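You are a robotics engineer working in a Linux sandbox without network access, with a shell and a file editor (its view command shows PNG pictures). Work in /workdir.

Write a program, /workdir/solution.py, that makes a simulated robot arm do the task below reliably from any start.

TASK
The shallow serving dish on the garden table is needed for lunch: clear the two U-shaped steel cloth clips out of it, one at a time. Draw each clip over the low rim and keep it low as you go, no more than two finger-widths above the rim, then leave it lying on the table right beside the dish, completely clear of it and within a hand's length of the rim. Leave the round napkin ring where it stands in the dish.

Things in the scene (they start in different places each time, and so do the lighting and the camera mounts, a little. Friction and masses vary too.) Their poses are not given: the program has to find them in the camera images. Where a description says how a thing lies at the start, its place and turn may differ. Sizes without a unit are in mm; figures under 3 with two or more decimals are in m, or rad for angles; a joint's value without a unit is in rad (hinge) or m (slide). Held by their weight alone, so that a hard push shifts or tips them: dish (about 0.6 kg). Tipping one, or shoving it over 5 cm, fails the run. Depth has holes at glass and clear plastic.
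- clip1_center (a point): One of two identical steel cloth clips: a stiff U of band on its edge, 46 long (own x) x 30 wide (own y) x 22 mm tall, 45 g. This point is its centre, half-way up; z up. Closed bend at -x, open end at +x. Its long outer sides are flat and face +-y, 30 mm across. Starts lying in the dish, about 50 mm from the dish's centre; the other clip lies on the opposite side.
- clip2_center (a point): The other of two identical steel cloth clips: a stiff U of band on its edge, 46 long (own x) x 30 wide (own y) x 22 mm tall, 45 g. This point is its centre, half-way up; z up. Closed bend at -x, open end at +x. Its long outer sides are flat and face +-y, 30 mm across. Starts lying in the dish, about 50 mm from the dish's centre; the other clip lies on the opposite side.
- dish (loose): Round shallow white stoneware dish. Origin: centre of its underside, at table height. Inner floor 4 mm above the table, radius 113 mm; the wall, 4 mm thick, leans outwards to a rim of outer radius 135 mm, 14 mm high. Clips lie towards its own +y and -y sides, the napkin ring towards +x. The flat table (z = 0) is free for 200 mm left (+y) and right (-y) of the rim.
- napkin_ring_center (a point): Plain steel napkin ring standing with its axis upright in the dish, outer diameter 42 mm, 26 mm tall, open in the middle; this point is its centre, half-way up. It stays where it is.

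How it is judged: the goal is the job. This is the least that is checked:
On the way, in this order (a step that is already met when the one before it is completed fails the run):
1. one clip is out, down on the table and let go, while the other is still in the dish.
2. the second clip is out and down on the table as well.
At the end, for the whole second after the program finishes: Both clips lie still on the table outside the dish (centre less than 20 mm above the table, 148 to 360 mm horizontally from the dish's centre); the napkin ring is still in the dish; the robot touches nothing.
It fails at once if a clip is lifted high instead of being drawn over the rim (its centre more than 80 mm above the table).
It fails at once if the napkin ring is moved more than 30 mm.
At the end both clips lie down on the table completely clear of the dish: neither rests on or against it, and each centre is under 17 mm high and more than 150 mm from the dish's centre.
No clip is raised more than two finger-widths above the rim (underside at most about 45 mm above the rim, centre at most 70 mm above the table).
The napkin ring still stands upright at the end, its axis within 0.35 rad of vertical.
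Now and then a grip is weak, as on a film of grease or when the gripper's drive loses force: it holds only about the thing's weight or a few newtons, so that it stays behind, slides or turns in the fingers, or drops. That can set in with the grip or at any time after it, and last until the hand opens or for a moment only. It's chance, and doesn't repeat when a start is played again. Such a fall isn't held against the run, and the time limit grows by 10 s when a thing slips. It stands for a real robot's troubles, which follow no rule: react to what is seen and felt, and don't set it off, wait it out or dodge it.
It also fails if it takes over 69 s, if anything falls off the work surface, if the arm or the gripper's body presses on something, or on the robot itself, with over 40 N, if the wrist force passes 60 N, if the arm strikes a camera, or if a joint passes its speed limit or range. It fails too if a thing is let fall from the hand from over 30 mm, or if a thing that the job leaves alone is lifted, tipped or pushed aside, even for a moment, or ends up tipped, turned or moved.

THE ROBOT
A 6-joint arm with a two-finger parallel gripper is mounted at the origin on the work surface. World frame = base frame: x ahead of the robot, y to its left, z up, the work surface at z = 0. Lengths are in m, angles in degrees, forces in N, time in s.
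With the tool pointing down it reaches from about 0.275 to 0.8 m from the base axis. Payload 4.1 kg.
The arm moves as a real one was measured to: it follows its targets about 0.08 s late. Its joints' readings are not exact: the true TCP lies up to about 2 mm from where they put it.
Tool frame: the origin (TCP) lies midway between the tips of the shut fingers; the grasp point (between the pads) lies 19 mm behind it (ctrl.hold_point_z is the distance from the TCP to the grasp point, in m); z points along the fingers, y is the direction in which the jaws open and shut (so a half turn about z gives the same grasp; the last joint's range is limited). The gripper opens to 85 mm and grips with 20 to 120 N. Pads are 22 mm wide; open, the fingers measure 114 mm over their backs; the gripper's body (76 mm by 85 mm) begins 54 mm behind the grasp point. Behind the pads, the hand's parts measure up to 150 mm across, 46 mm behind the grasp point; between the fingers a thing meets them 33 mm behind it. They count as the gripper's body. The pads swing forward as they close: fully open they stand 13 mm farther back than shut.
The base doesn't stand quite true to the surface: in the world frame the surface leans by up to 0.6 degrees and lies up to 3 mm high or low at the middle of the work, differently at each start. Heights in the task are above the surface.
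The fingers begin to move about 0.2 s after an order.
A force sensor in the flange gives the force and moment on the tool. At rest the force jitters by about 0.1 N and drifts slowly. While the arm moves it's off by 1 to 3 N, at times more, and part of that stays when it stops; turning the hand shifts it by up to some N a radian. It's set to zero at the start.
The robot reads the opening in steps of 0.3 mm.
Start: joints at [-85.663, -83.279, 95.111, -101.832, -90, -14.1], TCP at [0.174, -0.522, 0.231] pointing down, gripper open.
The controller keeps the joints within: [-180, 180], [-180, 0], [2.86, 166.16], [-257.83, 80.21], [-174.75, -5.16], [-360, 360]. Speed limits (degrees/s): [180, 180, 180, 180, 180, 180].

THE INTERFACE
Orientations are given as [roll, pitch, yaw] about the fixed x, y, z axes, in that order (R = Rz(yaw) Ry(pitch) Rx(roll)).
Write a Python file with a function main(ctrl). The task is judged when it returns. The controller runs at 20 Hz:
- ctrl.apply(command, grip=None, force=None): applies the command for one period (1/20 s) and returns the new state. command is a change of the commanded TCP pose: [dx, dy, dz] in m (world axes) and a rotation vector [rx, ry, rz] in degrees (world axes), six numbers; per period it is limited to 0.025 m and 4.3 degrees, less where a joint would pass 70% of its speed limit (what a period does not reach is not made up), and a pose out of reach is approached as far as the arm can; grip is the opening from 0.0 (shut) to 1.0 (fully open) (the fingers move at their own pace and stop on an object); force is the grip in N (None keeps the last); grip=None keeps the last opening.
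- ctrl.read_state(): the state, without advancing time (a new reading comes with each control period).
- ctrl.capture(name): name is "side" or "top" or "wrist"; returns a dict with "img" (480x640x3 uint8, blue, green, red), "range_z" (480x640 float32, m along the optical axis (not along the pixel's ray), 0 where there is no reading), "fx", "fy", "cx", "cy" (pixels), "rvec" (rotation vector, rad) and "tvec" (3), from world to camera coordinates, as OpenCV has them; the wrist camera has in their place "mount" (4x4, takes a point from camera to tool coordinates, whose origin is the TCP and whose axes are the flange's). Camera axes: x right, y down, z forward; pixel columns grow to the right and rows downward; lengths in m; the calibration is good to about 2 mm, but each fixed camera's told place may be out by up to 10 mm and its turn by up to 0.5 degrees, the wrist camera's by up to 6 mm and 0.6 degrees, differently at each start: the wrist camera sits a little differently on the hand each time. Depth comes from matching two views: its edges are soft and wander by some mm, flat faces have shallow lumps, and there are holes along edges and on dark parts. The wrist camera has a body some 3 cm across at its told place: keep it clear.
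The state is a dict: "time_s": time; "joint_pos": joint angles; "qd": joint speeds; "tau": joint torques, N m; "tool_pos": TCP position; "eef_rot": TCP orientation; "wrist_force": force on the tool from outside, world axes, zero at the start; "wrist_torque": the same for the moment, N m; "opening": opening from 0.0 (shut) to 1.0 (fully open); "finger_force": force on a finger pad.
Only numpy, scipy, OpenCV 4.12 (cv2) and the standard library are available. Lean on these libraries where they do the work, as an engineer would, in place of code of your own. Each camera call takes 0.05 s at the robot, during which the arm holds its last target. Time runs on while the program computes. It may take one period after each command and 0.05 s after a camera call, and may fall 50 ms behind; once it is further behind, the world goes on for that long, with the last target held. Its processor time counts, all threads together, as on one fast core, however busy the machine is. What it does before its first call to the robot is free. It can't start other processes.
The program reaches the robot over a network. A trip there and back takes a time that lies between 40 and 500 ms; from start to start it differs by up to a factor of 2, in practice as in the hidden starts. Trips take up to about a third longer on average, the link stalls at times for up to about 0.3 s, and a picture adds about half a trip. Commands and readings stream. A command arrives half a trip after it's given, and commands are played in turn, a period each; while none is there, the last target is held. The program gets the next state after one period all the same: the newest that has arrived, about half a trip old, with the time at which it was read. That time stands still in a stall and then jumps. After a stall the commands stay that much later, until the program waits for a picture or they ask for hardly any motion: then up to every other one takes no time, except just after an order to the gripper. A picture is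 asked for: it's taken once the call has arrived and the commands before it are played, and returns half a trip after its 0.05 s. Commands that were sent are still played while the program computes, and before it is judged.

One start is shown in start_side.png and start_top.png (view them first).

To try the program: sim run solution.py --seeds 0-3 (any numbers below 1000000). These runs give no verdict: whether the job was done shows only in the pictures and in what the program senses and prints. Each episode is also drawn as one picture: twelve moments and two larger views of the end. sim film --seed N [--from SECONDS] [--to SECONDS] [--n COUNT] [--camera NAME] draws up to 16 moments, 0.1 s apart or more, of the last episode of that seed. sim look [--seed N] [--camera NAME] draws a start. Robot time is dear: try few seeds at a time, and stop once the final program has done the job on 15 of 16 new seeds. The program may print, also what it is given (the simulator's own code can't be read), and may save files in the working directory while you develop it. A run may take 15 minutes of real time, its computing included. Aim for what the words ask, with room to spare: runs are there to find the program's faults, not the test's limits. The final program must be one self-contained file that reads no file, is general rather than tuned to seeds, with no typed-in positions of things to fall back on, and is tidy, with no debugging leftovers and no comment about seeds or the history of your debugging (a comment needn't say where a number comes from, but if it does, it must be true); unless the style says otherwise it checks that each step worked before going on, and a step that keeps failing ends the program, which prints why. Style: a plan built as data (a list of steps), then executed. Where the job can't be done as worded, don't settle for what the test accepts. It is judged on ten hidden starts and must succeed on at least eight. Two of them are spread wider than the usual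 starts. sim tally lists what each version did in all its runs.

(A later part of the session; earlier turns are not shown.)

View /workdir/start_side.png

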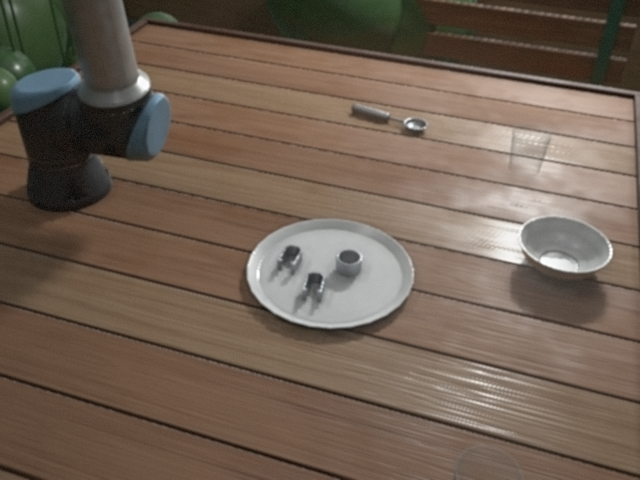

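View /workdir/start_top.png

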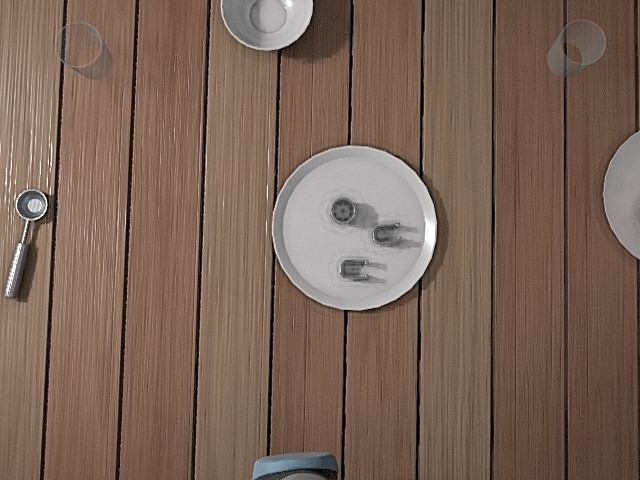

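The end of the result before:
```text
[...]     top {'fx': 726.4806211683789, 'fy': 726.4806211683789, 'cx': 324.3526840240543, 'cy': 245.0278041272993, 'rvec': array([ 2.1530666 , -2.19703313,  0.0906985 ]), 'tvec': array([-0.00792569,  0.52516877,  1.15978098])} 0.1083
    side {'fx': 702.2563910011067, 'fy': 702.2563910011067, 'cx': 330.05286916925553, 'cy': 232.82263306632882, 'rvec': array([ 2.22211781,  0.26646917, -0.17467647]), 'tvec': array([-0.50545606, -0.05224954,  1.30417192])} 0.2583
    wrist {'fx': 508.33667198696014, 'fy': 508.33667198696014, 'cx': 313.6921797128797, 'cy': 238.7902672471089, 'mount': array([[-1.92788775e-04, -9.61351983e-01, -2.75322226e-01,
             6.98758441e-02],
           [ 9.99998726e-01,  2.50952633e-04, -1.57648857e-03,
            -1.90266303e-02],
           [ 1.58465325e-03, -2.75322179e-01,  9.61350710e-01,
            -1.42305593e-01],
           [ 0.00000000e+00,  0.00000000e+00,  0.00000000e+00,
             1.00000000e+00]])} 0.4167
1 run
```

```bash
cd /workdir; cat > probe1.py <<'E'
import numpy as np, pickle, time, cv2, glob
from scipy.spatial.transform import Rotation as Ro
def cloud(c,T):
    v,u=np.mgrid[:480,:640]; z=c['range_z']
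    p=np.dstack([(u-c['cx'])/c['fx']*z,(v-c['cy'])/c['fy']*z,z])
    return p@T[:3,:3].T+T[:3,3]
def main(ctrl):
    s=ctrl.read_state()
    top=ctrl.capture('top'); d={'top':top,'side':ctrl.capture('side'),'w':[(ctrl.capture('wrist'),s)],'log':[]}
    T=np.eye(4);T[:3,:3]=cv2.Rodrigues(top['rvec'])[0];T[:3,3]=top['tvec'];T=np.linalg.inv(T)
    hsv=cv2.cvtColor(top['img'],cv2.COLOR_BGR2HSV)
    m=((hsv[...,1]<40)&(hsv[...,2]>90)).astype(np.uint8)
    m=cv2.morphologyEx(m,cv2.MORPH_OPEN,np.ones((5,5)))
    cs=max(cv2.findContours(m,0,1)[0],key=cv2.contourArea)
    (u,v),r=cv2.minEnclosingCircle(cs)
    ray=T[:3,:3]@[(u-top['cx'])/top['fx'],(v-top['cy'])/top['fy'],1]
    c=T[:3,3]+ray*(0.014-T[2,3])/ray[2]; print(c)
    cur=np.r_[s['tool_pos'],s['eef_rot'][2]]
    def go(p,grip=None):
        nonlocal cur
        p=np.array(p,float); dd=p-cur
        n=int(max(np.linalg.norm(dd[:3])/0.018*1.5,abs(dd[3])/4*1.5,8))
        t=np.linspace(0,1,n+1); w=np.diff(3*t*t-2*t**3)
        for k in w: d['log'].append(ctrl.apply([*(dd[:3]*k),0,0,dd[3]*k],grip=grip))
        cur=p
        for i in range(14): d['log'].append(ctrl.apply([0]*6))
        im=ctrl.capture('wrist'); st=ctrl.read_state(); d['w'].append((im,st)); print(st['time_s'],st['tool_pos']-p[:3],st['eef_rot'],st['opening'],st['joint_pos'])
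    go([c[0]-0.04,c[1],0.16,0])
    go([c[0]-0.03,c[1],0.09,0])
    go([c[0],c[1]+0.03,0.09,-90],0.55)
    go([c[0]+0.03,c[1],0.09,-180],0.0)
    pickle.dump(d,open('data/p1_%d.pkl'%len(glob.glob('data/p1_*')),'wb'))
E
sim run probe1.py --seeds 1-3
```

```text
seed 1: ran (11.89 s, 0.05 s of it while the program computed)
  peaks (forces smoothed over 0.04 s; joint_speed as a share of its limit): {'wrist_N': 1.91, 'joint_speed': 0.47}
  printed:
    [0.45136937 0.15166348 0.014     ]
    4.225 [-2.00305657e-05 -5.42745828e-06  4.23804829e-06] [-1.79999632e+02  2.55775200e-03 -2.34892869e-09] 1.0001405152224825 [   2.44080021  -95.90763451  118.77552603 -112.86535178  -89.99952291
        2.44080021]
    5.475 [-8.71499387e-06 -1.82825469e-05  3.09509249e-06] [ 1.79999798e+02 -2.19028033e-04 -6.87549356e-04] 1.0001405152224825 [   2.38235851  -89.19233997  124.14116119 -124.94903168  -90.00021046
        2.38304606]
    8.0 [-2.65353056e-05  1.22661372e-05 -1.09085569e-05] [ 1.79996670e+02  8.24527093e-04 -8.99995230e+01] 0.5491569086651054 [   5.93836377  -83.94702595  118.48331755 -124.53306432  -89.99883536
       95.93788668]
    10.5167 [-9.05575831e-06 -1.00111386e-05 -1.26310587e-05] [ 1.79999616e+02 -2.55546096e-03  1.79997516e+02] 0.0 [   2.08946249  -81.58941921  115.73655788 -124.14459894  -89.99952291
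      182.09194605]
seed 2: ran (11.72 s)
  peaks (forces smoothed over 0.04 s; joint_speed as a share of its limit): {'wrist_N': 1.93, 'joint_speed': 0.47}
  printed:
    [ 0.62259648 -0.00314683  0.014     ]
    4.1167 [-1.58505288e-05 -7.51522387e-06 -6.86515210e-06] [-1.79999101e+02  1.68796777e-03 -1.37509317e-03] 1.0001405152224825 [ -13.60797682  -76.15502911   97.43330653 -111.27642522  -89.99952291
      -13.60660172]
    5.3833 [-3.53374049e-05 -1.24735218e-05 -1.09278658e-05] [-1.79997802e+02  4.20817725e-03 -1.37506478e-03] 1.0001405152224825 [ -13.37558514  -70.69313705  101.48984772 -120.79210829  -89.99883536
      -13.37421004]
    7.8917 [-1.78840708e-05 -4.08369698e-05  3.79294835e-05] [-1.79998273e+02 -3.30891317e-03 -8.99995230e+01] 0.5491569086651054 [  -9.95021425  -66.99205887   96.11114912 -119.12136335  -90.00296066
       80.04930866]
    10.3833 [-1.44760061e-05 -6.42113653e-06  1.27875514e-05] [-1.79999078e+02  1.71496560e-05  1.79998892e+02] 0.0 [ -12.12562041  -63.40580144   90.67813412 -117.27254314  -90.00089801
      167.87548806]
seed 3: ran (11.47 s)
  peaks (forces smoothed over 0.04 s; joint_speed as a share of its limit): {'wrist_N': 1.92, 'joint_speed': 0.47}
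  printed:
    [ 0.55826311 -0.01627182  0.014     ]
    3.8083 [-3.35261375e-05  9.18301891e-06  1.19773595e-05] [-1.79999406e+02  3.19080443e-04  6.87549023e-04] 1.0001405152224825 [ -16.77551669  -84.62082431  107.54922017 -112.92791877  -89.99952291
      -16.77620424]
    5.0833 [-5.39905298e-05  2.26340726e-05 -1.78626898e-05] [-1.79998239e+02  4.27878111e-03  2.75024401e-03] 1.0001405152224825 [ -16.4509934   -78.57176509  112.04098011 -123.46461262  -89.99952291
      -16.45374359]
    7.625 [-1.45707778e-05 -9.88589764e-06  8.75260200e-07] [-1.79999317e+02 -1.07080153e-03 -9.00002105e+01] 0.5491569086651054 [ -12.47627058  -74.86037368  107.22675953 -122.36728386  -90.00089801
       77.52393988]
    10.1417 [-4.65685105e-06 -3.16002497e-06  2.70500436e-05] [1.79999627e+02 3.15958082e-03 1.79998204e+02] 0.0 [ -14.7472461   -71.19504807  102.1945858  -121.00249839  -89.99883536
      165.25454992]
seed 1 drawn, picture: /workdir/pics/film_4_1.png
seed 2 drawn, picture: /workdir/pics/film_4_2.png
seed 3 drawn, picture: /workdir/pics/film_4_3.png
3 run
```

```bash
cd /workdir; cat > view.py <<'E'
import pickle,cv2,numpy as np,sys
from scipy.spatial.transform import Rotation as Ro
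from probe1 import cloud
def Tw(c,s):
    T=np.eye(4);T[:3,:3]=Ro.from_euler('xyz',s['eef_rot'],degrees=True).as_matrix();T[:3,3]=s['tool_pos'];return T@c['mount']
if __name__=='__main__':
  for k in range(3):
    d=pickle.load(open(f'data/p1_{k}.pkl','rb'))
    rows=[]
    for c,s in d['w'][1:]:
        P=cloud(c,Tw(c,s)); h=cv2.applyColorMap(np.clip((P[...,2]+.01)/.05*255,0,255).astype(np.uint8),cv2.COLORMAP_TURBO);h[c['range_z']==0]=0
        rows.append(np.vstack([c['img'],h]))
    cv2.imwrite(f'v{k}.png',np.hstack(rows[:3]))
    cv2.imwrite(f'u{k}.png',rows[3])
E
python3 view.py
```

View /workdir/v0.png

View /workdir/v2.png

View /workdir/u1.png

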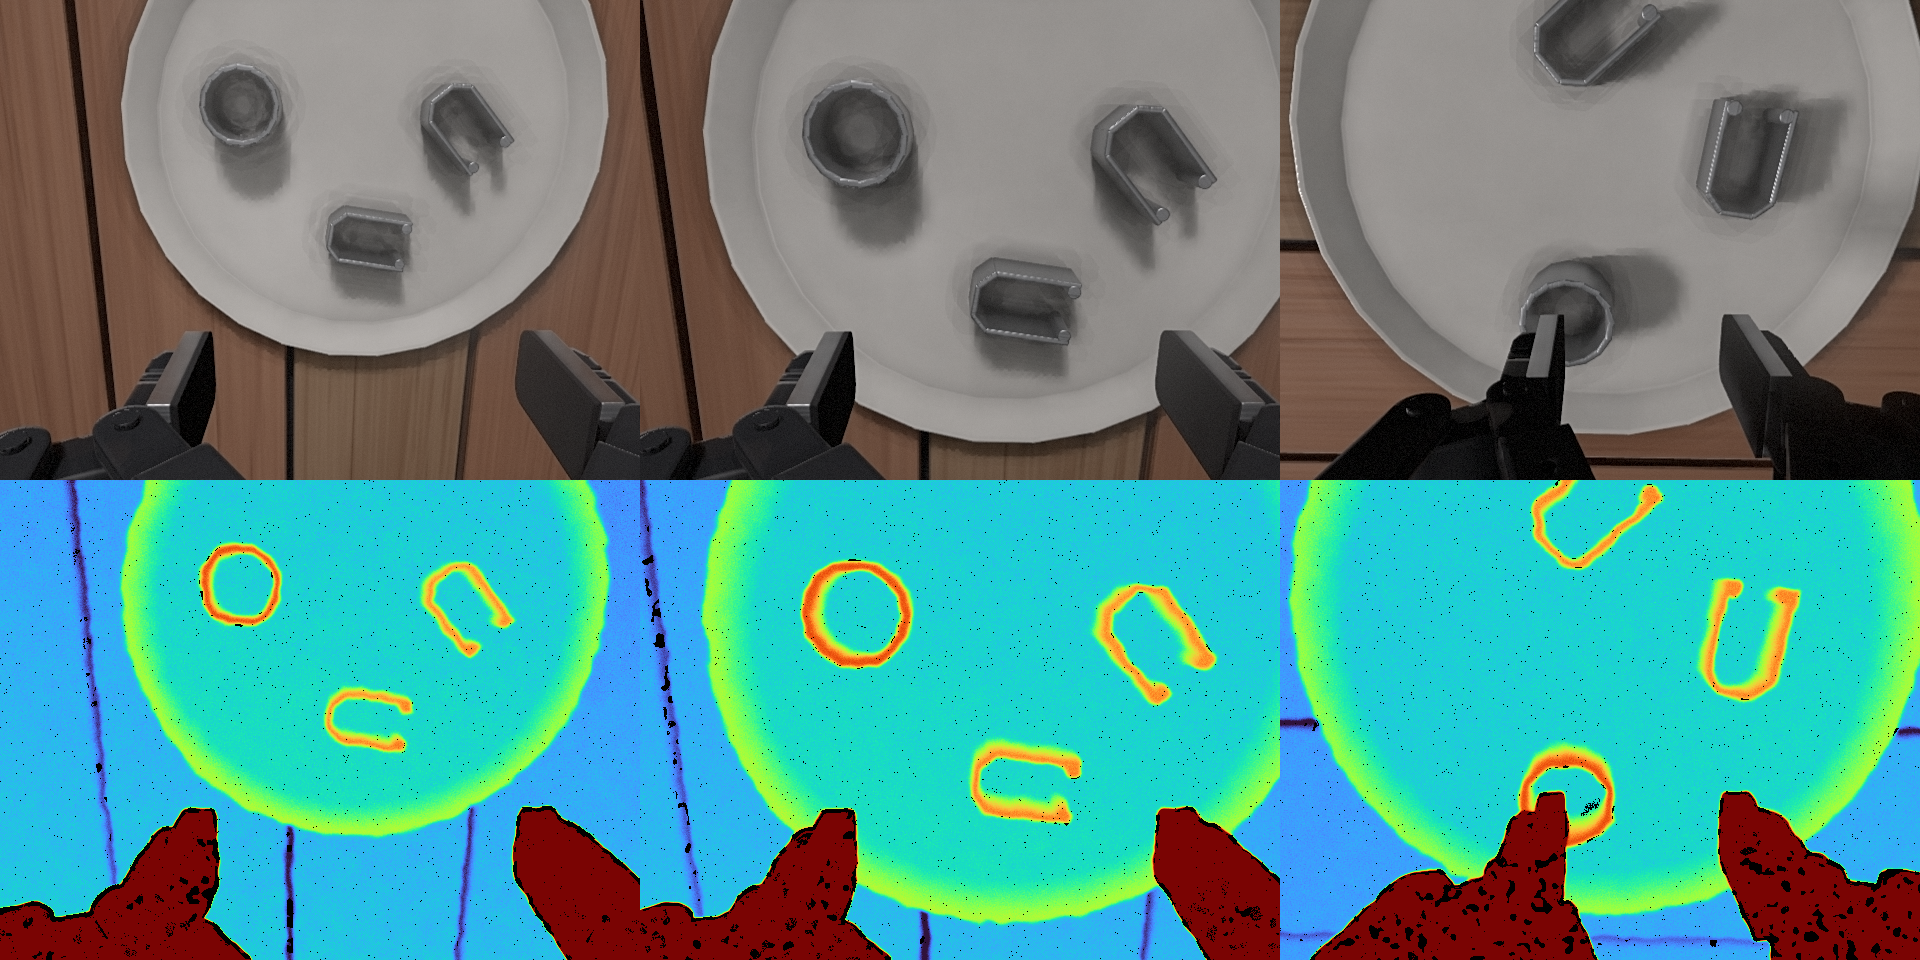

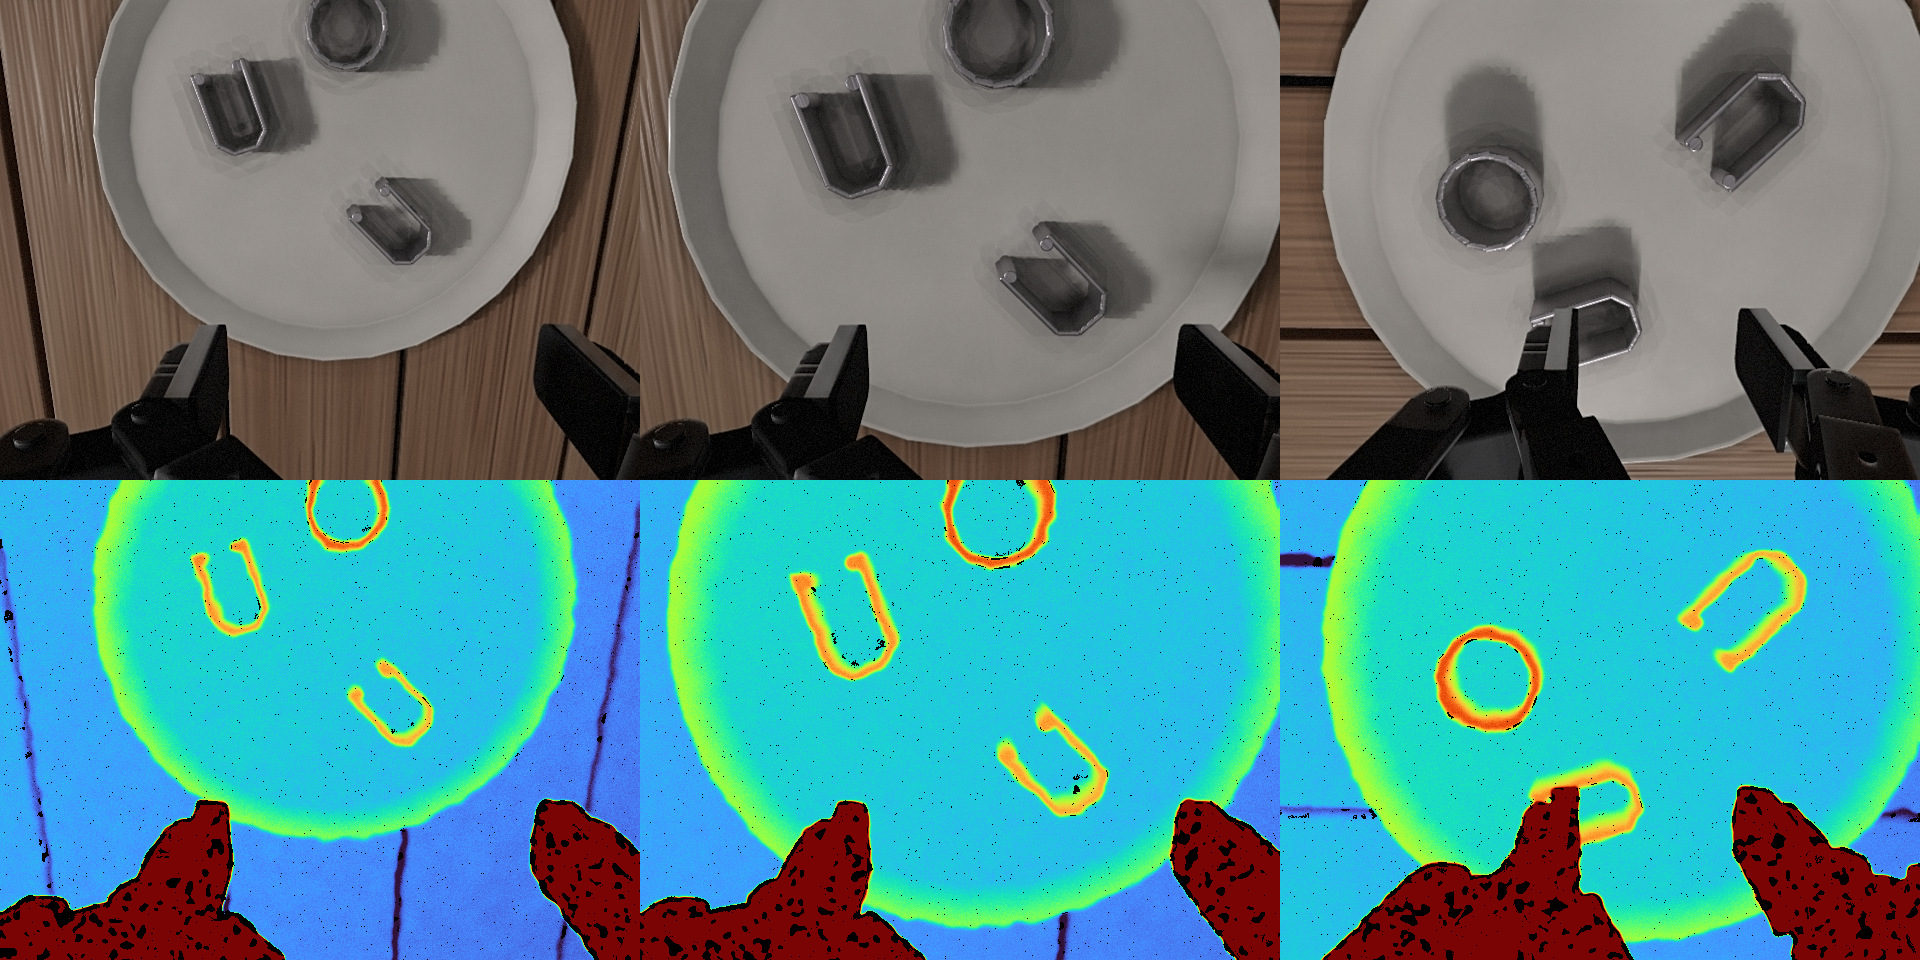

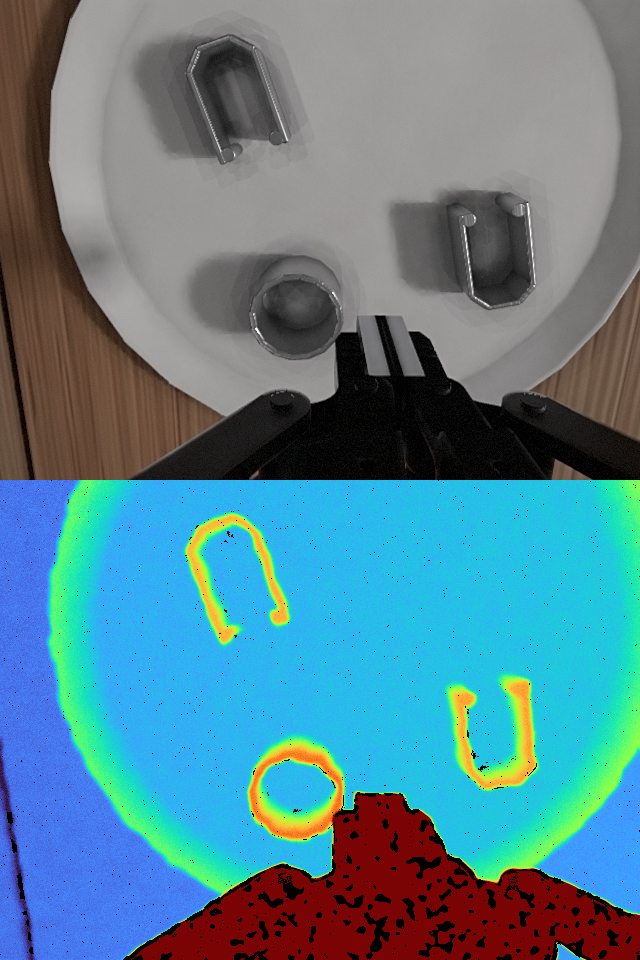

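```bash
cd /workdir; cat > f.py <<'E'
import pickle,cv2,numpy as np
from view import *
rows=[]
for k in range(3):
    d=pickle.load(open(f'data/p1_{k}.pkl','rb'))
    print(d['w'][0][0]['mount'].round(4), d['w'][0][0]['fx'])
    row=[]
    for i in (0,1,3):
        c,s=d['w'][i]
        P=cloud(c,c['mount'])[c['range_z']>0]*1000
        P=P[(P[:,2]<15)&(P[:,2]>-50)]
        im=np.zeros((800,640,3),np.uint8)
        for ax,off in((0,150),(2,650)):
            u=(320+P[:,1]*5).astype(int);v=(off+P[:,ax]*5).astype(int);ok=(u>=0)&(u<640)&(v>=0)&(v<800)
            col=cv2.applyColorMap(np.clip((P[:,2-ax]+(50 if ax==0 else 20))*(4 if ax==0 else 6),0,255).astype(np.uint8)[:,None],cv2.COLORMAP_TURBO)[:,0]
            im[v[ok],u[ok]]=col[ok]
            for t in(-11,0,11) if ax==0 else (0,-13): cv2.line(im,(0,off+t*5),(640,off+t*5),(90,90,90))
        h=s['opening']*42.5
        for t in(-h,0,h): cv2.line(im,(int(320+5*t),0),(int(320+5*t),800),(90,90,90))
        row.append(im[50:720])
    rows.append(np.hstack(row))
cv2.imwrite('m.png',np.vstack(rows))
E
python3 f.py
```

View /workdir/m.png

```text
[[-2.000e-04 -9.614e-01 -2.753e-01  6.990e-02]
 [ 1.000e+00  3.000e-04 -1.600e-03 -1.900e-02]
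 [ 1.600e-03 -2.753e-01  9.614e-01 -1.423e-01]
 [ 0.000e+00  0.000e+00  0.000e+00  1.000e+00]] 508.33667198696014
[[-2.000e-04 -9.614e-01 -2.753e-01  6.990e-02]
 [ 1.000e+00  3.000e-04 -1.600e-03 -1.900e-02]
 [ 1.600e-03 -2.753e-01  9.614e-01 -1.423e-01]
 [ 0.000e+00  0.000e+00  0.000e+00  1.000e+00]] 508.33667198696014
[[-2.000e-04 -9.614e-01 -2.753e-01  6.990e-02]
 [ 1.000e+00  3.000e-04 -1.600e-03 -1.900e-02]
 [ 1.600e-03 -2.753e-01  9.614e-01 -1.423e-01]
 [ 0.000e+00  0.000e+00  0.000e+00  1.000e+00]] 508.33667198696014
```

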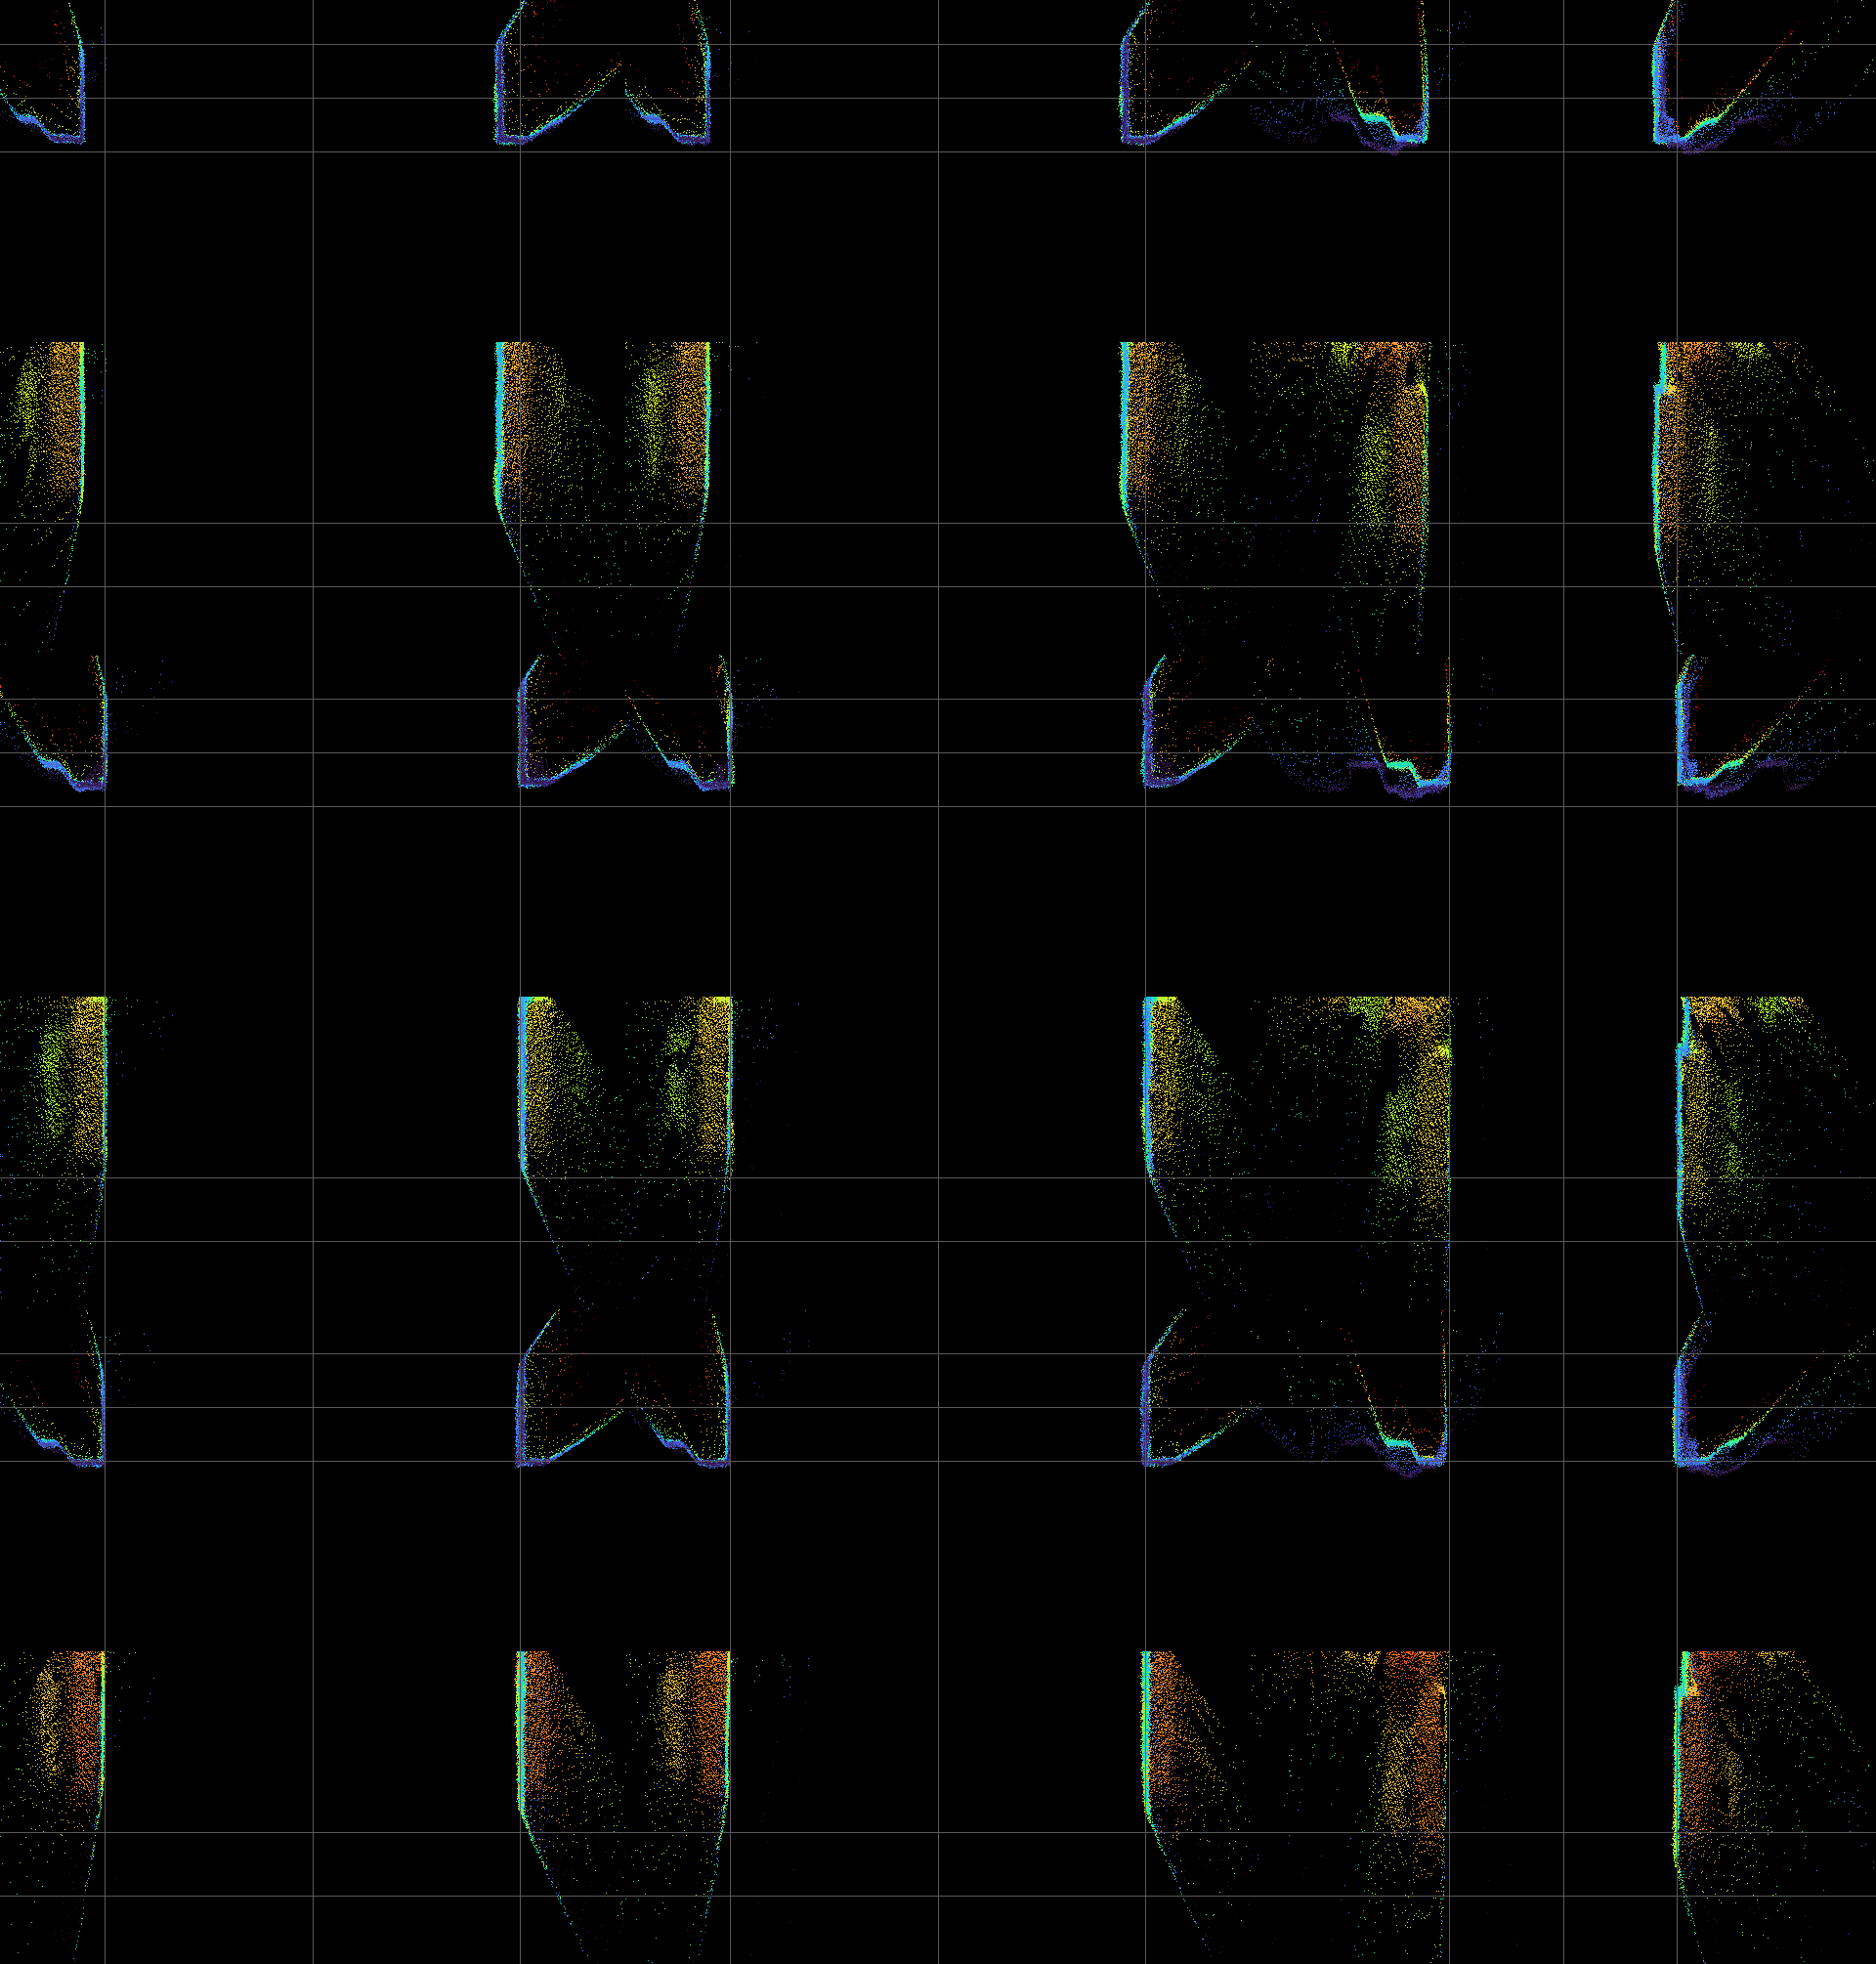

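```bash
cd /workdir; cat > g.py <<'E'
import pickle,cv2,numpy as np
from view import *
np.set_printoptions(precision=2,suppress=True,linewidth=150)
def cal(c,op):
    M=c['mount'];P=cloud(c,M)*1000;ok=c['range_z']>0
    h=op*42.5
    band=ok&(P[...,2]>-42+ (8 if op<.9 else 0))&(P[...,2]<-22+(8 if op<.9 else 0))
    x,y=P[...,0],P[...,1]
    m=band&(abs(x)<5)&(abs(y-h)<9); yi=np.median(y[m])
    m2=band&(abs(x)<5)&(abs(y+h-(yi-h))<3); yl=np.median(y[m2])
    dy=yi-h
    out=[dy,yl+h]
    for sg in(-1,1):
        m=band&(abs(sg*(y-dy)-h-3.5)<2)&(x>2); xs=np.median(x[m]); 
        zz=np.arange(-24,8,0.2); yy=dy+sg*(h+np.linspace(1.5,5.5,9))
        G=np.stack(np.broadcast_arrays(xs,yy[None],zz[:,None]),-1)/1000
        C=(G-M[:3,3])@M[:3,:3]
        u=(C[...,0]/C[...,2]*c['fx']+c['cx']).astype('f4');v=(C[...,1]/C[...,2]*c['fy']+c['cy']).astype('f4')
        col=cv2.remap(c['img'].astype('f4'),u,v,cv2.INTER_LINEAR).mean(1)
        g=np.linalg.norm(col[6:]-col[:-6],axis=1); zc=zz[3:-3][g.argmax()]
        D=cv2.remap(c['range_z'],u,v,cv2.INTER_NEAREST); 
        fr=np.where(D>0,(D-C[...,2]),np.nan); fr=np.nanmedian(fr,1)
        e=[zz[np.argmax(fr>t)] for t in(0.004,0.02,np.nanmax(fr)/2)]
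        out+=[xs-11,zc,g.max(),*e]
    return np.array(out)
import warnings;warnings.simplefilter('ignore')
for k in range(3):
    d=pickle.load(open(f'data/p1_{k}.pkl','rb'))
    for c,s in d['w'][:4]: print(k,round(s['opening'],2),cal(c,s['opening']))
    for c,s in d['w'][1:]:
        P=cloud(c,Tw(c,s))[c['range_z']>0]; P=P[(abs(P[:,2])<.012)]
        cen=d['w'][1][1]['tool_pos'][:2]+[.04,0]; P=P[np.linalg.norm(P[:,:2]-cen,axis=1)<.095]
        A=np.c_[P[:,:2]-cen,np.ones(len(P))];w=np.ones(len(P),bool)
        for i in range(4): co=np.linalg.lstsq(A[w],P[w,2])[0]; r=P[:,2]-A@co; w=abs(r)<2.5*r[w].std()
        print('   floor',co*1000,r[w].std()*1000)
    c=d['top'];T=np.eye(4);T[:3,:3]=cv2.Rodrigues(c['rvec'])[0];T[:3,3]=c['tvec'];P=cloud(c,np.linalg.inv(T))
    h=cv2.applyColorMap(np.clip((P[...,2]+.02)/.1*255,0,255).astype(np.uint8),cv2.COLORMAP_TURBO);h[c['range_z']==0]=0
    cv2.imwrite(f't{k}.png',h)
    print(np.array([[l['time_s'],l['opening'],*l['wrist_force']] for l in d['log'][::12]]).T)
cv2.imwrite('m.png',np.hstack([cv2.imread(f't{k}.png') for k in range(3)]))
E
python3 g.py
for s in $(seq 10 41); do sim look --seed $s --camera top; done | awk '{print $2}' > looks.txt
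python3 -c "
import cv2,numpy as np
o=[]
for f in open('looks.txt').read().split():
    im=cv2.imread(f);hsv=cv2.cvtColor(im,cv2.COLOR_BGR2HSV)
    m=cv2.morphologyEx(((hsv[...,1]<40)&(hsv[...,2]>90)).astype(np.uint8),cv2.MORPH_OPEN,np.ones((5,5)))
    (u,v),r=cv2.minEnclosingCircle(max(cv2.findContours(m,0,1)[0],key=cv2.contourArea));print(int(u),int(v),int(r),end=' | ')
    o.append(cv2.resize(cv2.getRectSubPix(im,(190,190),(u,v)),(240,240)))
cv2.imwrite('m2.png',np.vstack([np.hstack(o[i:i+8]) for i in range(0,32,8)]))"
```

View /workdir/m.png

View /workdir/m2.png

```text
0 1.0 [ -4.14  -4.57  -2.54 -17.8  107.94 -19.2  -18.   -16.2   -2.43 -17.4   88.57 -18.2  -15.8  -15.8 ]
0 1.0 [ -4.23  -4.63  -2.5    2.6   43.55 -19.4  -18.8  -17.    -2.5    1.6   45.28 -17.6  -16.2  -16.2 ]
0 1.0 [ -4.32  -4.61  -2.46 -18.   109.98 -19.4  -16.4  -16.4   -2.42 -17.4   93.63 -18.8  -17.4  -17.  ]
0 0.55 [-4.19 -4.92 -2.52 -7.   29.74 -8.6  -6.   -5.8  -2.19 -7.6  96.91 -8.6  -5.8  -5.8 ]
   floor [-11.32   4.04   4.86] 0.7045074531591664
   floor [-11.43   3.94   4.82] 0.6458398264190818
   floor [-5.03  2.38  4.8 ] 0.6428617909545331
   floor [-6.11 -4.26  4.77] 0.6450788776157919
[[ 0.45  1.06  1.67  2.26  2.86  3.46  4.06  4.83  5.59  6.17  6.79  7.39  8.14  8.75  9.34  9.94]
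 [ 1.    1.    1.    1.    1.    1.    1.    1.    1.    0.55  0.55  0.55  0.55  0.    0.    0.  ]
 [-0.02 -0.95 -0.68  3.45  2.63  1.51  2.36  2.07  1.79  1.51 -0.13 -1.54 -1.33 -2.51 -5.9  -7.03]
 [ 0.   -0.86  2.09  3.98  4.43  4.59  5.34  5.2   4.63  2.21  0.38 -0.82 -0.34  0.23  0.73  2.48]
 [ 0.3   0.54 -0.38 -0.33 -1.05  0.72 -0.71  0.23  0.91  0.2  -1.33  0.27  0.58  0.08  0.25 -0.01]]
1 1.0 [  0.39  -0.06  -4.35 -16.    87.08 -18.   -16.8  -15.6   -4.81 -16.2   45.95 -17.6  -17.   -15.2 ]
1 1.0 [  0.27  -0.16  -4.4  -16.    81.98 -17.4  -16.8  -15.6   -4.86   6.2   41.83 -17.4  -16.8  -15.2 ]
1 1.0 [  0.37  -0.04  -4.38 -16.   120.33 -17.4  -16.2  -15.6   -4.88 -16.2  109.51 -17.8  -16.8  -15.6 ]
1 0.55 [  0.62  -0.14  -4.6    0.4  146.16  -6.8   -4.    -4.    -5.    -5.    72.63  -6.6   -5.2   -4.6 ]
   floor [2.17 4.3  2.74] 0.7026381055164667
   floor [2.01 4.1  2.67] 0.6458747701213802
   floor [-1.24  7.04  2.64] 0.6433133786742374
   floor [ 1.83 10.31  2.62] 0.6525061455936858
[[ 0.56  1.17  1.76  2.37  2.97  3.56  4.33  4.92  5.67  6.28  6.88  7.47  8.25  8.85  9.44 10.04]
 [ 1.    1.    1.    1.    1.    1.    1.    1.    0.96  0.55  0.55  0.55  0.41  0.    0.    0.  ]
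 [ 0.12 -1.02  1.13 -0.71  0.22  0.14  1.1   0.58  0.16  0.09  0.83 -1.33 -0.74 -2.17 -1.41 -2.51]
 [-0.24 -1.45 -1.74  1.64  0.34  0.47  0.92  1.1   0.59 -1.73 -0.72 -0.49 -0.35 -0.81 -0.96 -0.06]
 [-0.04  0.54 -0.74  0.13  0.74 -0.08  0.64  0.24  0.03 -0.53  0.82  0.34 -0.06  0.71  0.29  0.24]]
2 1.0 [ -0.02  -0.39   0.41 -19.8   97.51 -21.2  -20.   -17.6    0.21 -19.2   85.76 -20.   -16.4  -16.4 ]
2 1.0 [ -0.09  -0.56   0.5  -20.    71.08 -20.8  -19.   -19.     0.17 -19.    34.06 -20.   -19.4  -17.6 ]
2 1.0 [ -0.06  -0.53   0.44 -19.8  103.7  -20.6  -19.4  -18.8    0.27 -19.2  108.8  -20.2  -19.   -17.8 ]
2 0.55 [ -0.07  -0.75   0.2   -7.4   21.97 -11.2   -9.8   -9.2    0.22  -8.8  108.03 -11.2   -8.4   -8.4 ]
   floor [6.69 9.64 3.95] 0.7052436555972734
   floor [7.09 9.62 3.91] 0.6410911889906938
   floor [16.27  6.27  3.88] 0.6452560332002037
   floor [12.8  -3.16  3.89] 0.6475614075684407
[[ 0.46  1.05  1.63  2.25  2.85  3.46  4.22  4.82  5.58  6.18  6.78  7.32  8.18  8.78  9.36  9.97]
 [ 1.    1.    1.    1.    1.    1.    1.    1.    0.64  0.55  0.55  0.55  0.06  0.    0.    0.  ]
 [-0.06 -0.72 -1.68 -0.21 -0.23 -1.56 -0.49 -2.31 -0.83  0.23  0.21 -0.83 -0.22 -0.47 -1.19 -0.77]
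 [ 0.16 -0.09 -1.29 -0.28 -0.12 -1.02 -0.52 -0.25 -0.31 -1.28 -0.62 -0.89 -1.72 -0.85 -1.92 -1.79]
 [ 0.01 -2.41 -0.02 -0.3  -0.46 -0.83 -1.09  0.18 -0.5  -0.74 -0.46 -1.11 -1.01 -1.17 -0.9  -0.93]]
288 221 81 | 376 294 82 | 194 226 83 | 223 196 81 | 273 244 82 | 289 249 81 | 299 203 81 | 343 179 82 | 299 171 81 | 210 239 82 | 337 259 82 | 245 265 84 | 418 253 84 | 325 209 81 | 359 234 82 | 351 214 81 | 412 246 81 | 283 227 81 | 281 275 82 | 281 257 83 | 341 289 83 | 341 219 81 | 359 231 83 | 332 259 84 | 237 282 82 | 373 250 83 | 341 209 82 | 309 181 82 | 382 276 82 | 333 252 81 | 316 220 81 | 221 241 83 |
```

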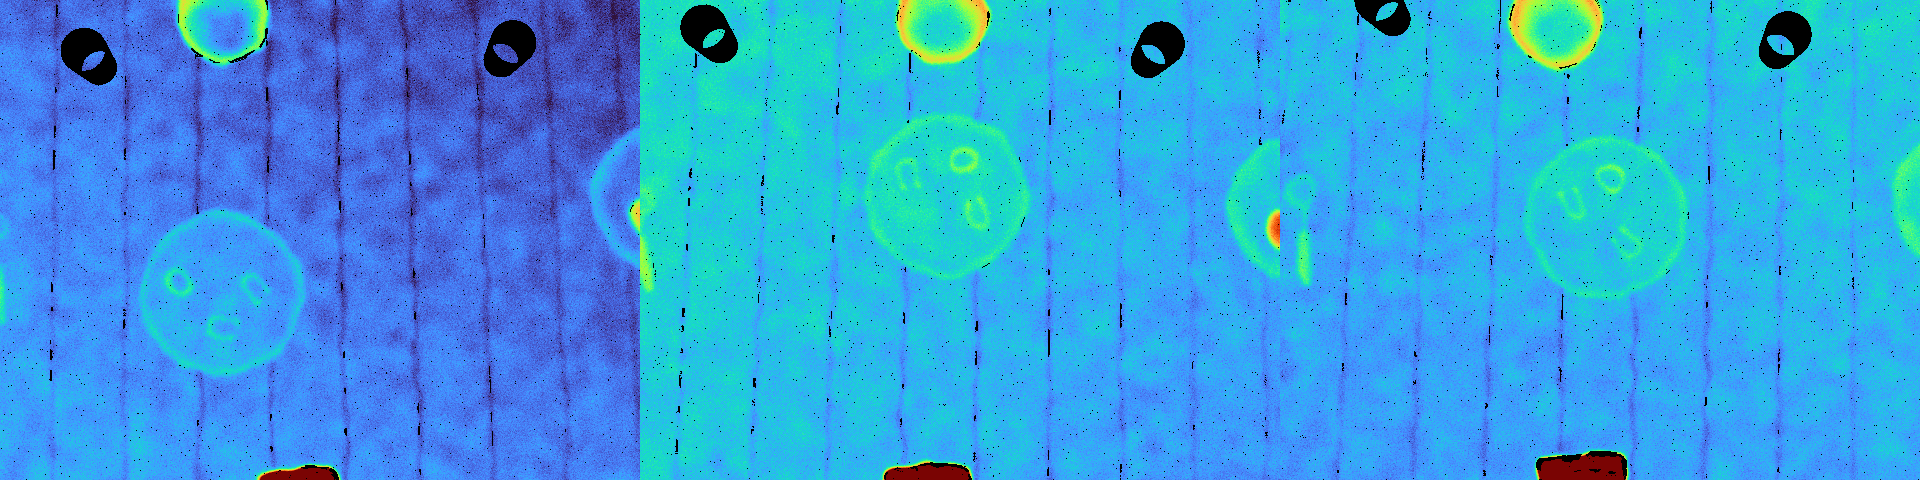

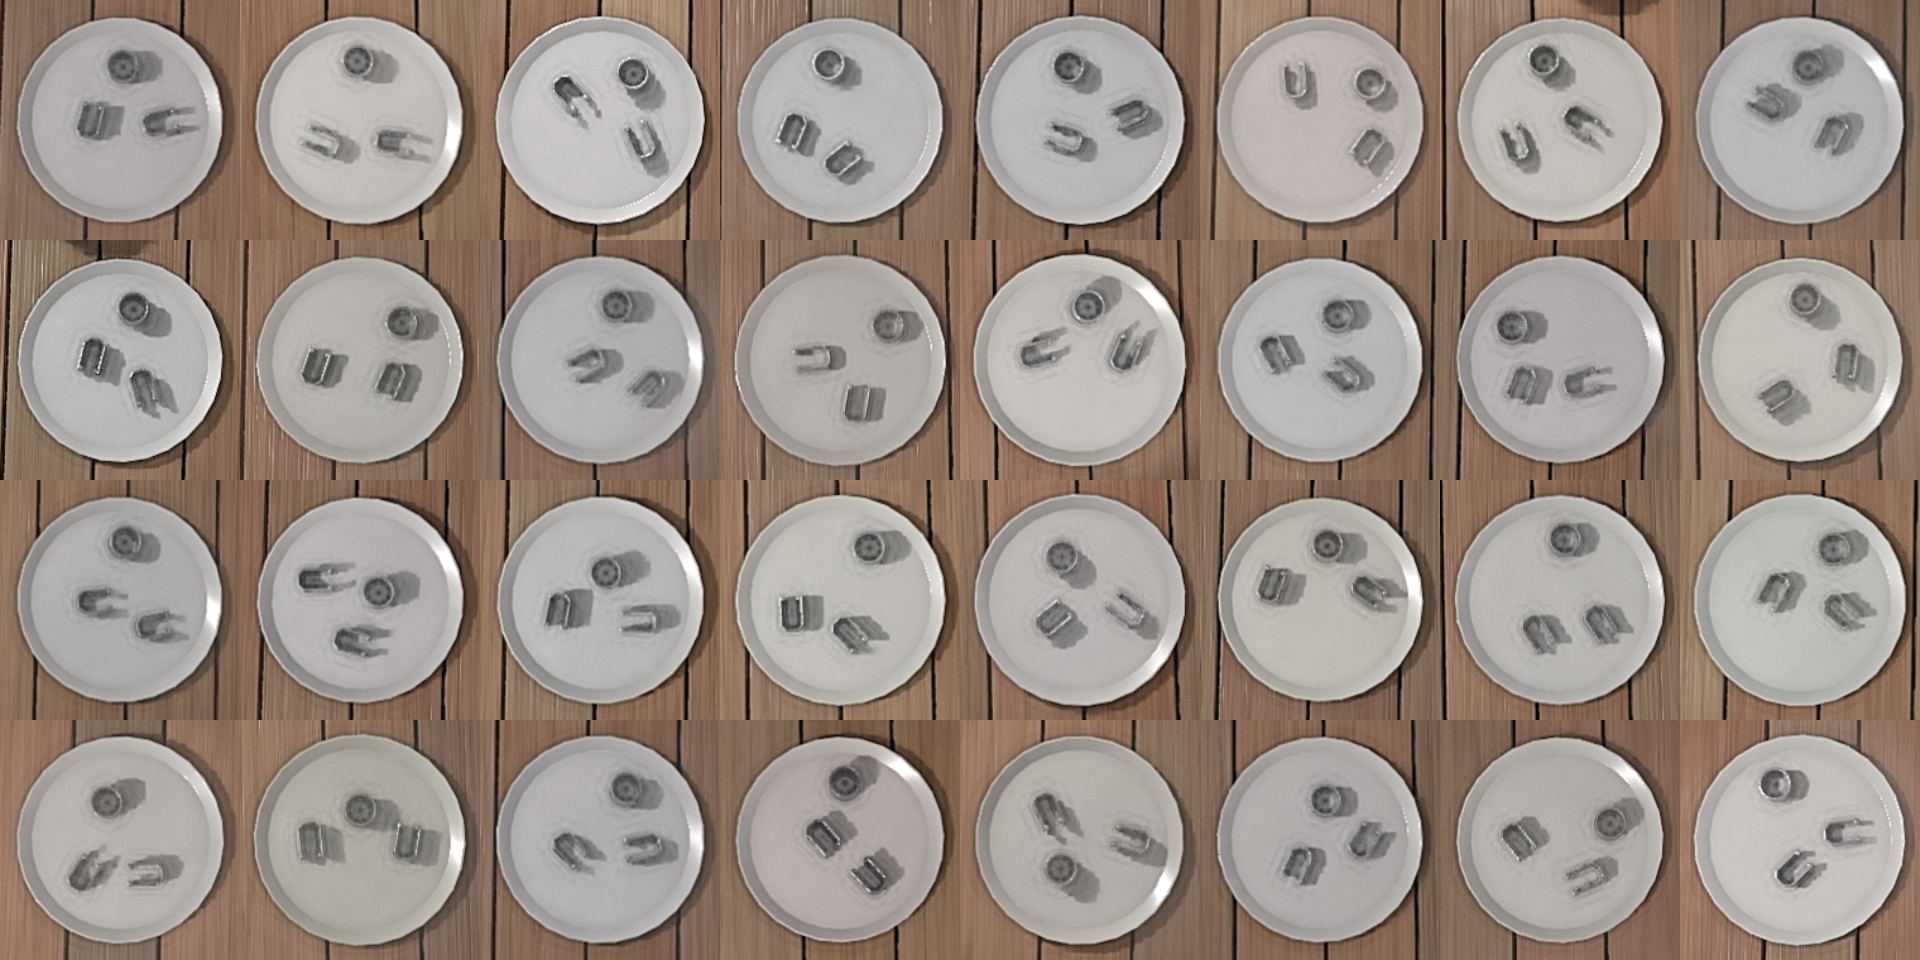

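```bash
cd /workdir; cat > probe2.py <<'E'
import numpy as np, pickle, cv2, glob
from scipy.spatial.transform import Rotation as Ro
def cloud(c,T):
    v,u=np.mgrid[:480,:640]; z=c['range_z']
    p=np.dstack([(u-c['cx'])/c['fx']*z,(v-c['cy'])/c['fy']*z,z])
    return p@T[:3,:3].T+T[:3,3]
def main(ctrl):
    s=ctrl.read_state(); d={'w':[(ctrl.capture('wrist'),s)]}
    cur=np.r_[s['tool_pos'],s['eef_rot'][2]]
    def go(p,grip=None):
        nonlocal cur
        p=np.array(p,float); dd=p-cur
        n=int(max(np.linalg.norm(dd[:3])/0.012*1.5,abs(dd[3])/4*1.5,8))
        t=np.linspace(0,1,n+1); w=np.diff(3*t*t-2*t**3)
        for k in w: ctrl.apply([*(dd[:3]*k),0,0,dd[3]*k],grip=grip)
        cur=p
        for i in range(10): ctrl.apply([0]*6)
        im=ctrl.capture('wrist'); st=ctrl.read_state(); d['w'].append((im,st)); return im,st
    x,y=0.3,-0.42
    c,s=go([x,y,0.05,cur[3]],0.0)
    T=np.eye(4);T[:3,:3]=Ro.from_euler('xyz',s['eef_rot'],degrees=True).as_matrix();T[:3,3]=s['tool_pos']
    P=cloud(c,T@c['mount'])[c['range_z']>0];P=P[abs(P[:,2])<.02];P=P[np.linalg.norm(P[:,:2]-[x,y],axis=1)<.07]
    A=np.c_[P[:,:2]-[x,y],np.ones(len(P))];w=np.ones(len(P),bool)
    for i in range(4): co=np.linalg.lstsq(A[w],P[w,2])[0]; r=P[:,2]-A@co; w=abs(r)<2.5*r[w].std()
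    print('seen table',co*1000)
    c,s=go([x,y,co[2]+0.008,cur[3]]); f0=s['wrist_force'][2]; L=[]
    for i in range(80):
        s=ctrl.apply([0,0,-0.0002,0,0,0]); L.append((s['tool_pos'][2]*1000-co[2]*1000,s['wrist_force'][2]-f0))
        if L[-1][1]>3: break
    for i in range(6):
        s=ctrl.apply([0]*6); L.append((s['tool_pos'][2]*1000-co[2]*1000,s['wrist_force'][2]-f0))
    print(np.round(L[-12:],2).T)
    go([x,y,0.03,cur[3]])
    pickle.dump(d,open('data/p2_%d.pkl'%len(glob.glob('data/p2_*')),'wb'))
E
sim run probe2.py --seeds 1-3
```

```text
seed 1: ran (8.44 s, 0.09 s of it while the program computed)
  peaks (forces smoothed over 0.04 s; joint_speed as a share of its limit): {'wrist_N': 21.38, 'joint_speed': 0.16}
  printed:
    seen table [-5.0298125   4.42943715  2.43972374]
    [[ 0.49  0.22  0.02 -0.15 -0.3  -0.46 -0.52 -0.55 -0.59 -0.55 -0.58 -0.6 ]
     [ 0.4   0.52  0.36  0.17  0.41  8.54 13.57 16.77 19.86 19.22 19.13 19.09]]
seed 2: ran (8.24 s, 0.05 s of it while the program computed)
  peaks (forces smoothed over 0.04 s; joint_speed as a share of its limit): {'wrist_N': 33.84, 'joint_speed': 0.16}
  printed:
    seen table [-0.73241995  6.58177807 -4.67821458]
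    [[ 1.88  1.71  1.52  1.3   1.08  1.    0.96  0.89  0.86  0.83  0.77  0.77]
     [ 0.62  0.53  0.64  1.02  0.85  6.04 12.87 17.57 22.35 28.16 31.39 31.19]]
seed 3: ran (8.77 s, 0.06 s of it while the program computed)
  peaks (forces smoothed over 0.04 s; joint_speed as a share of its limit): {'wrist_N': 17.27, 'joint_speed': 0.16}
  printed:
    seen table [15.04469817  8.6064193  -3.66916546]
    [[-0.97 -1.17 -1.33 -1.56 -1.77 -1.98 -2.05 -2.1  -2.1  -2.1  -2.11 -2.1 ]
     [ 0.4   0.48  0.23  0.15  0.23  3.49  7.55 14.45 16.43 16.04 15.74 15.4 ]]
seed 1 drawn, picture: /workdir/pics/film_7_1.png
seed 2 drawn, picture: /workdir/pics/film_7_2.png
seed 3 drawn, picture: /workdir/pics/film_7_3.png
3 run
```

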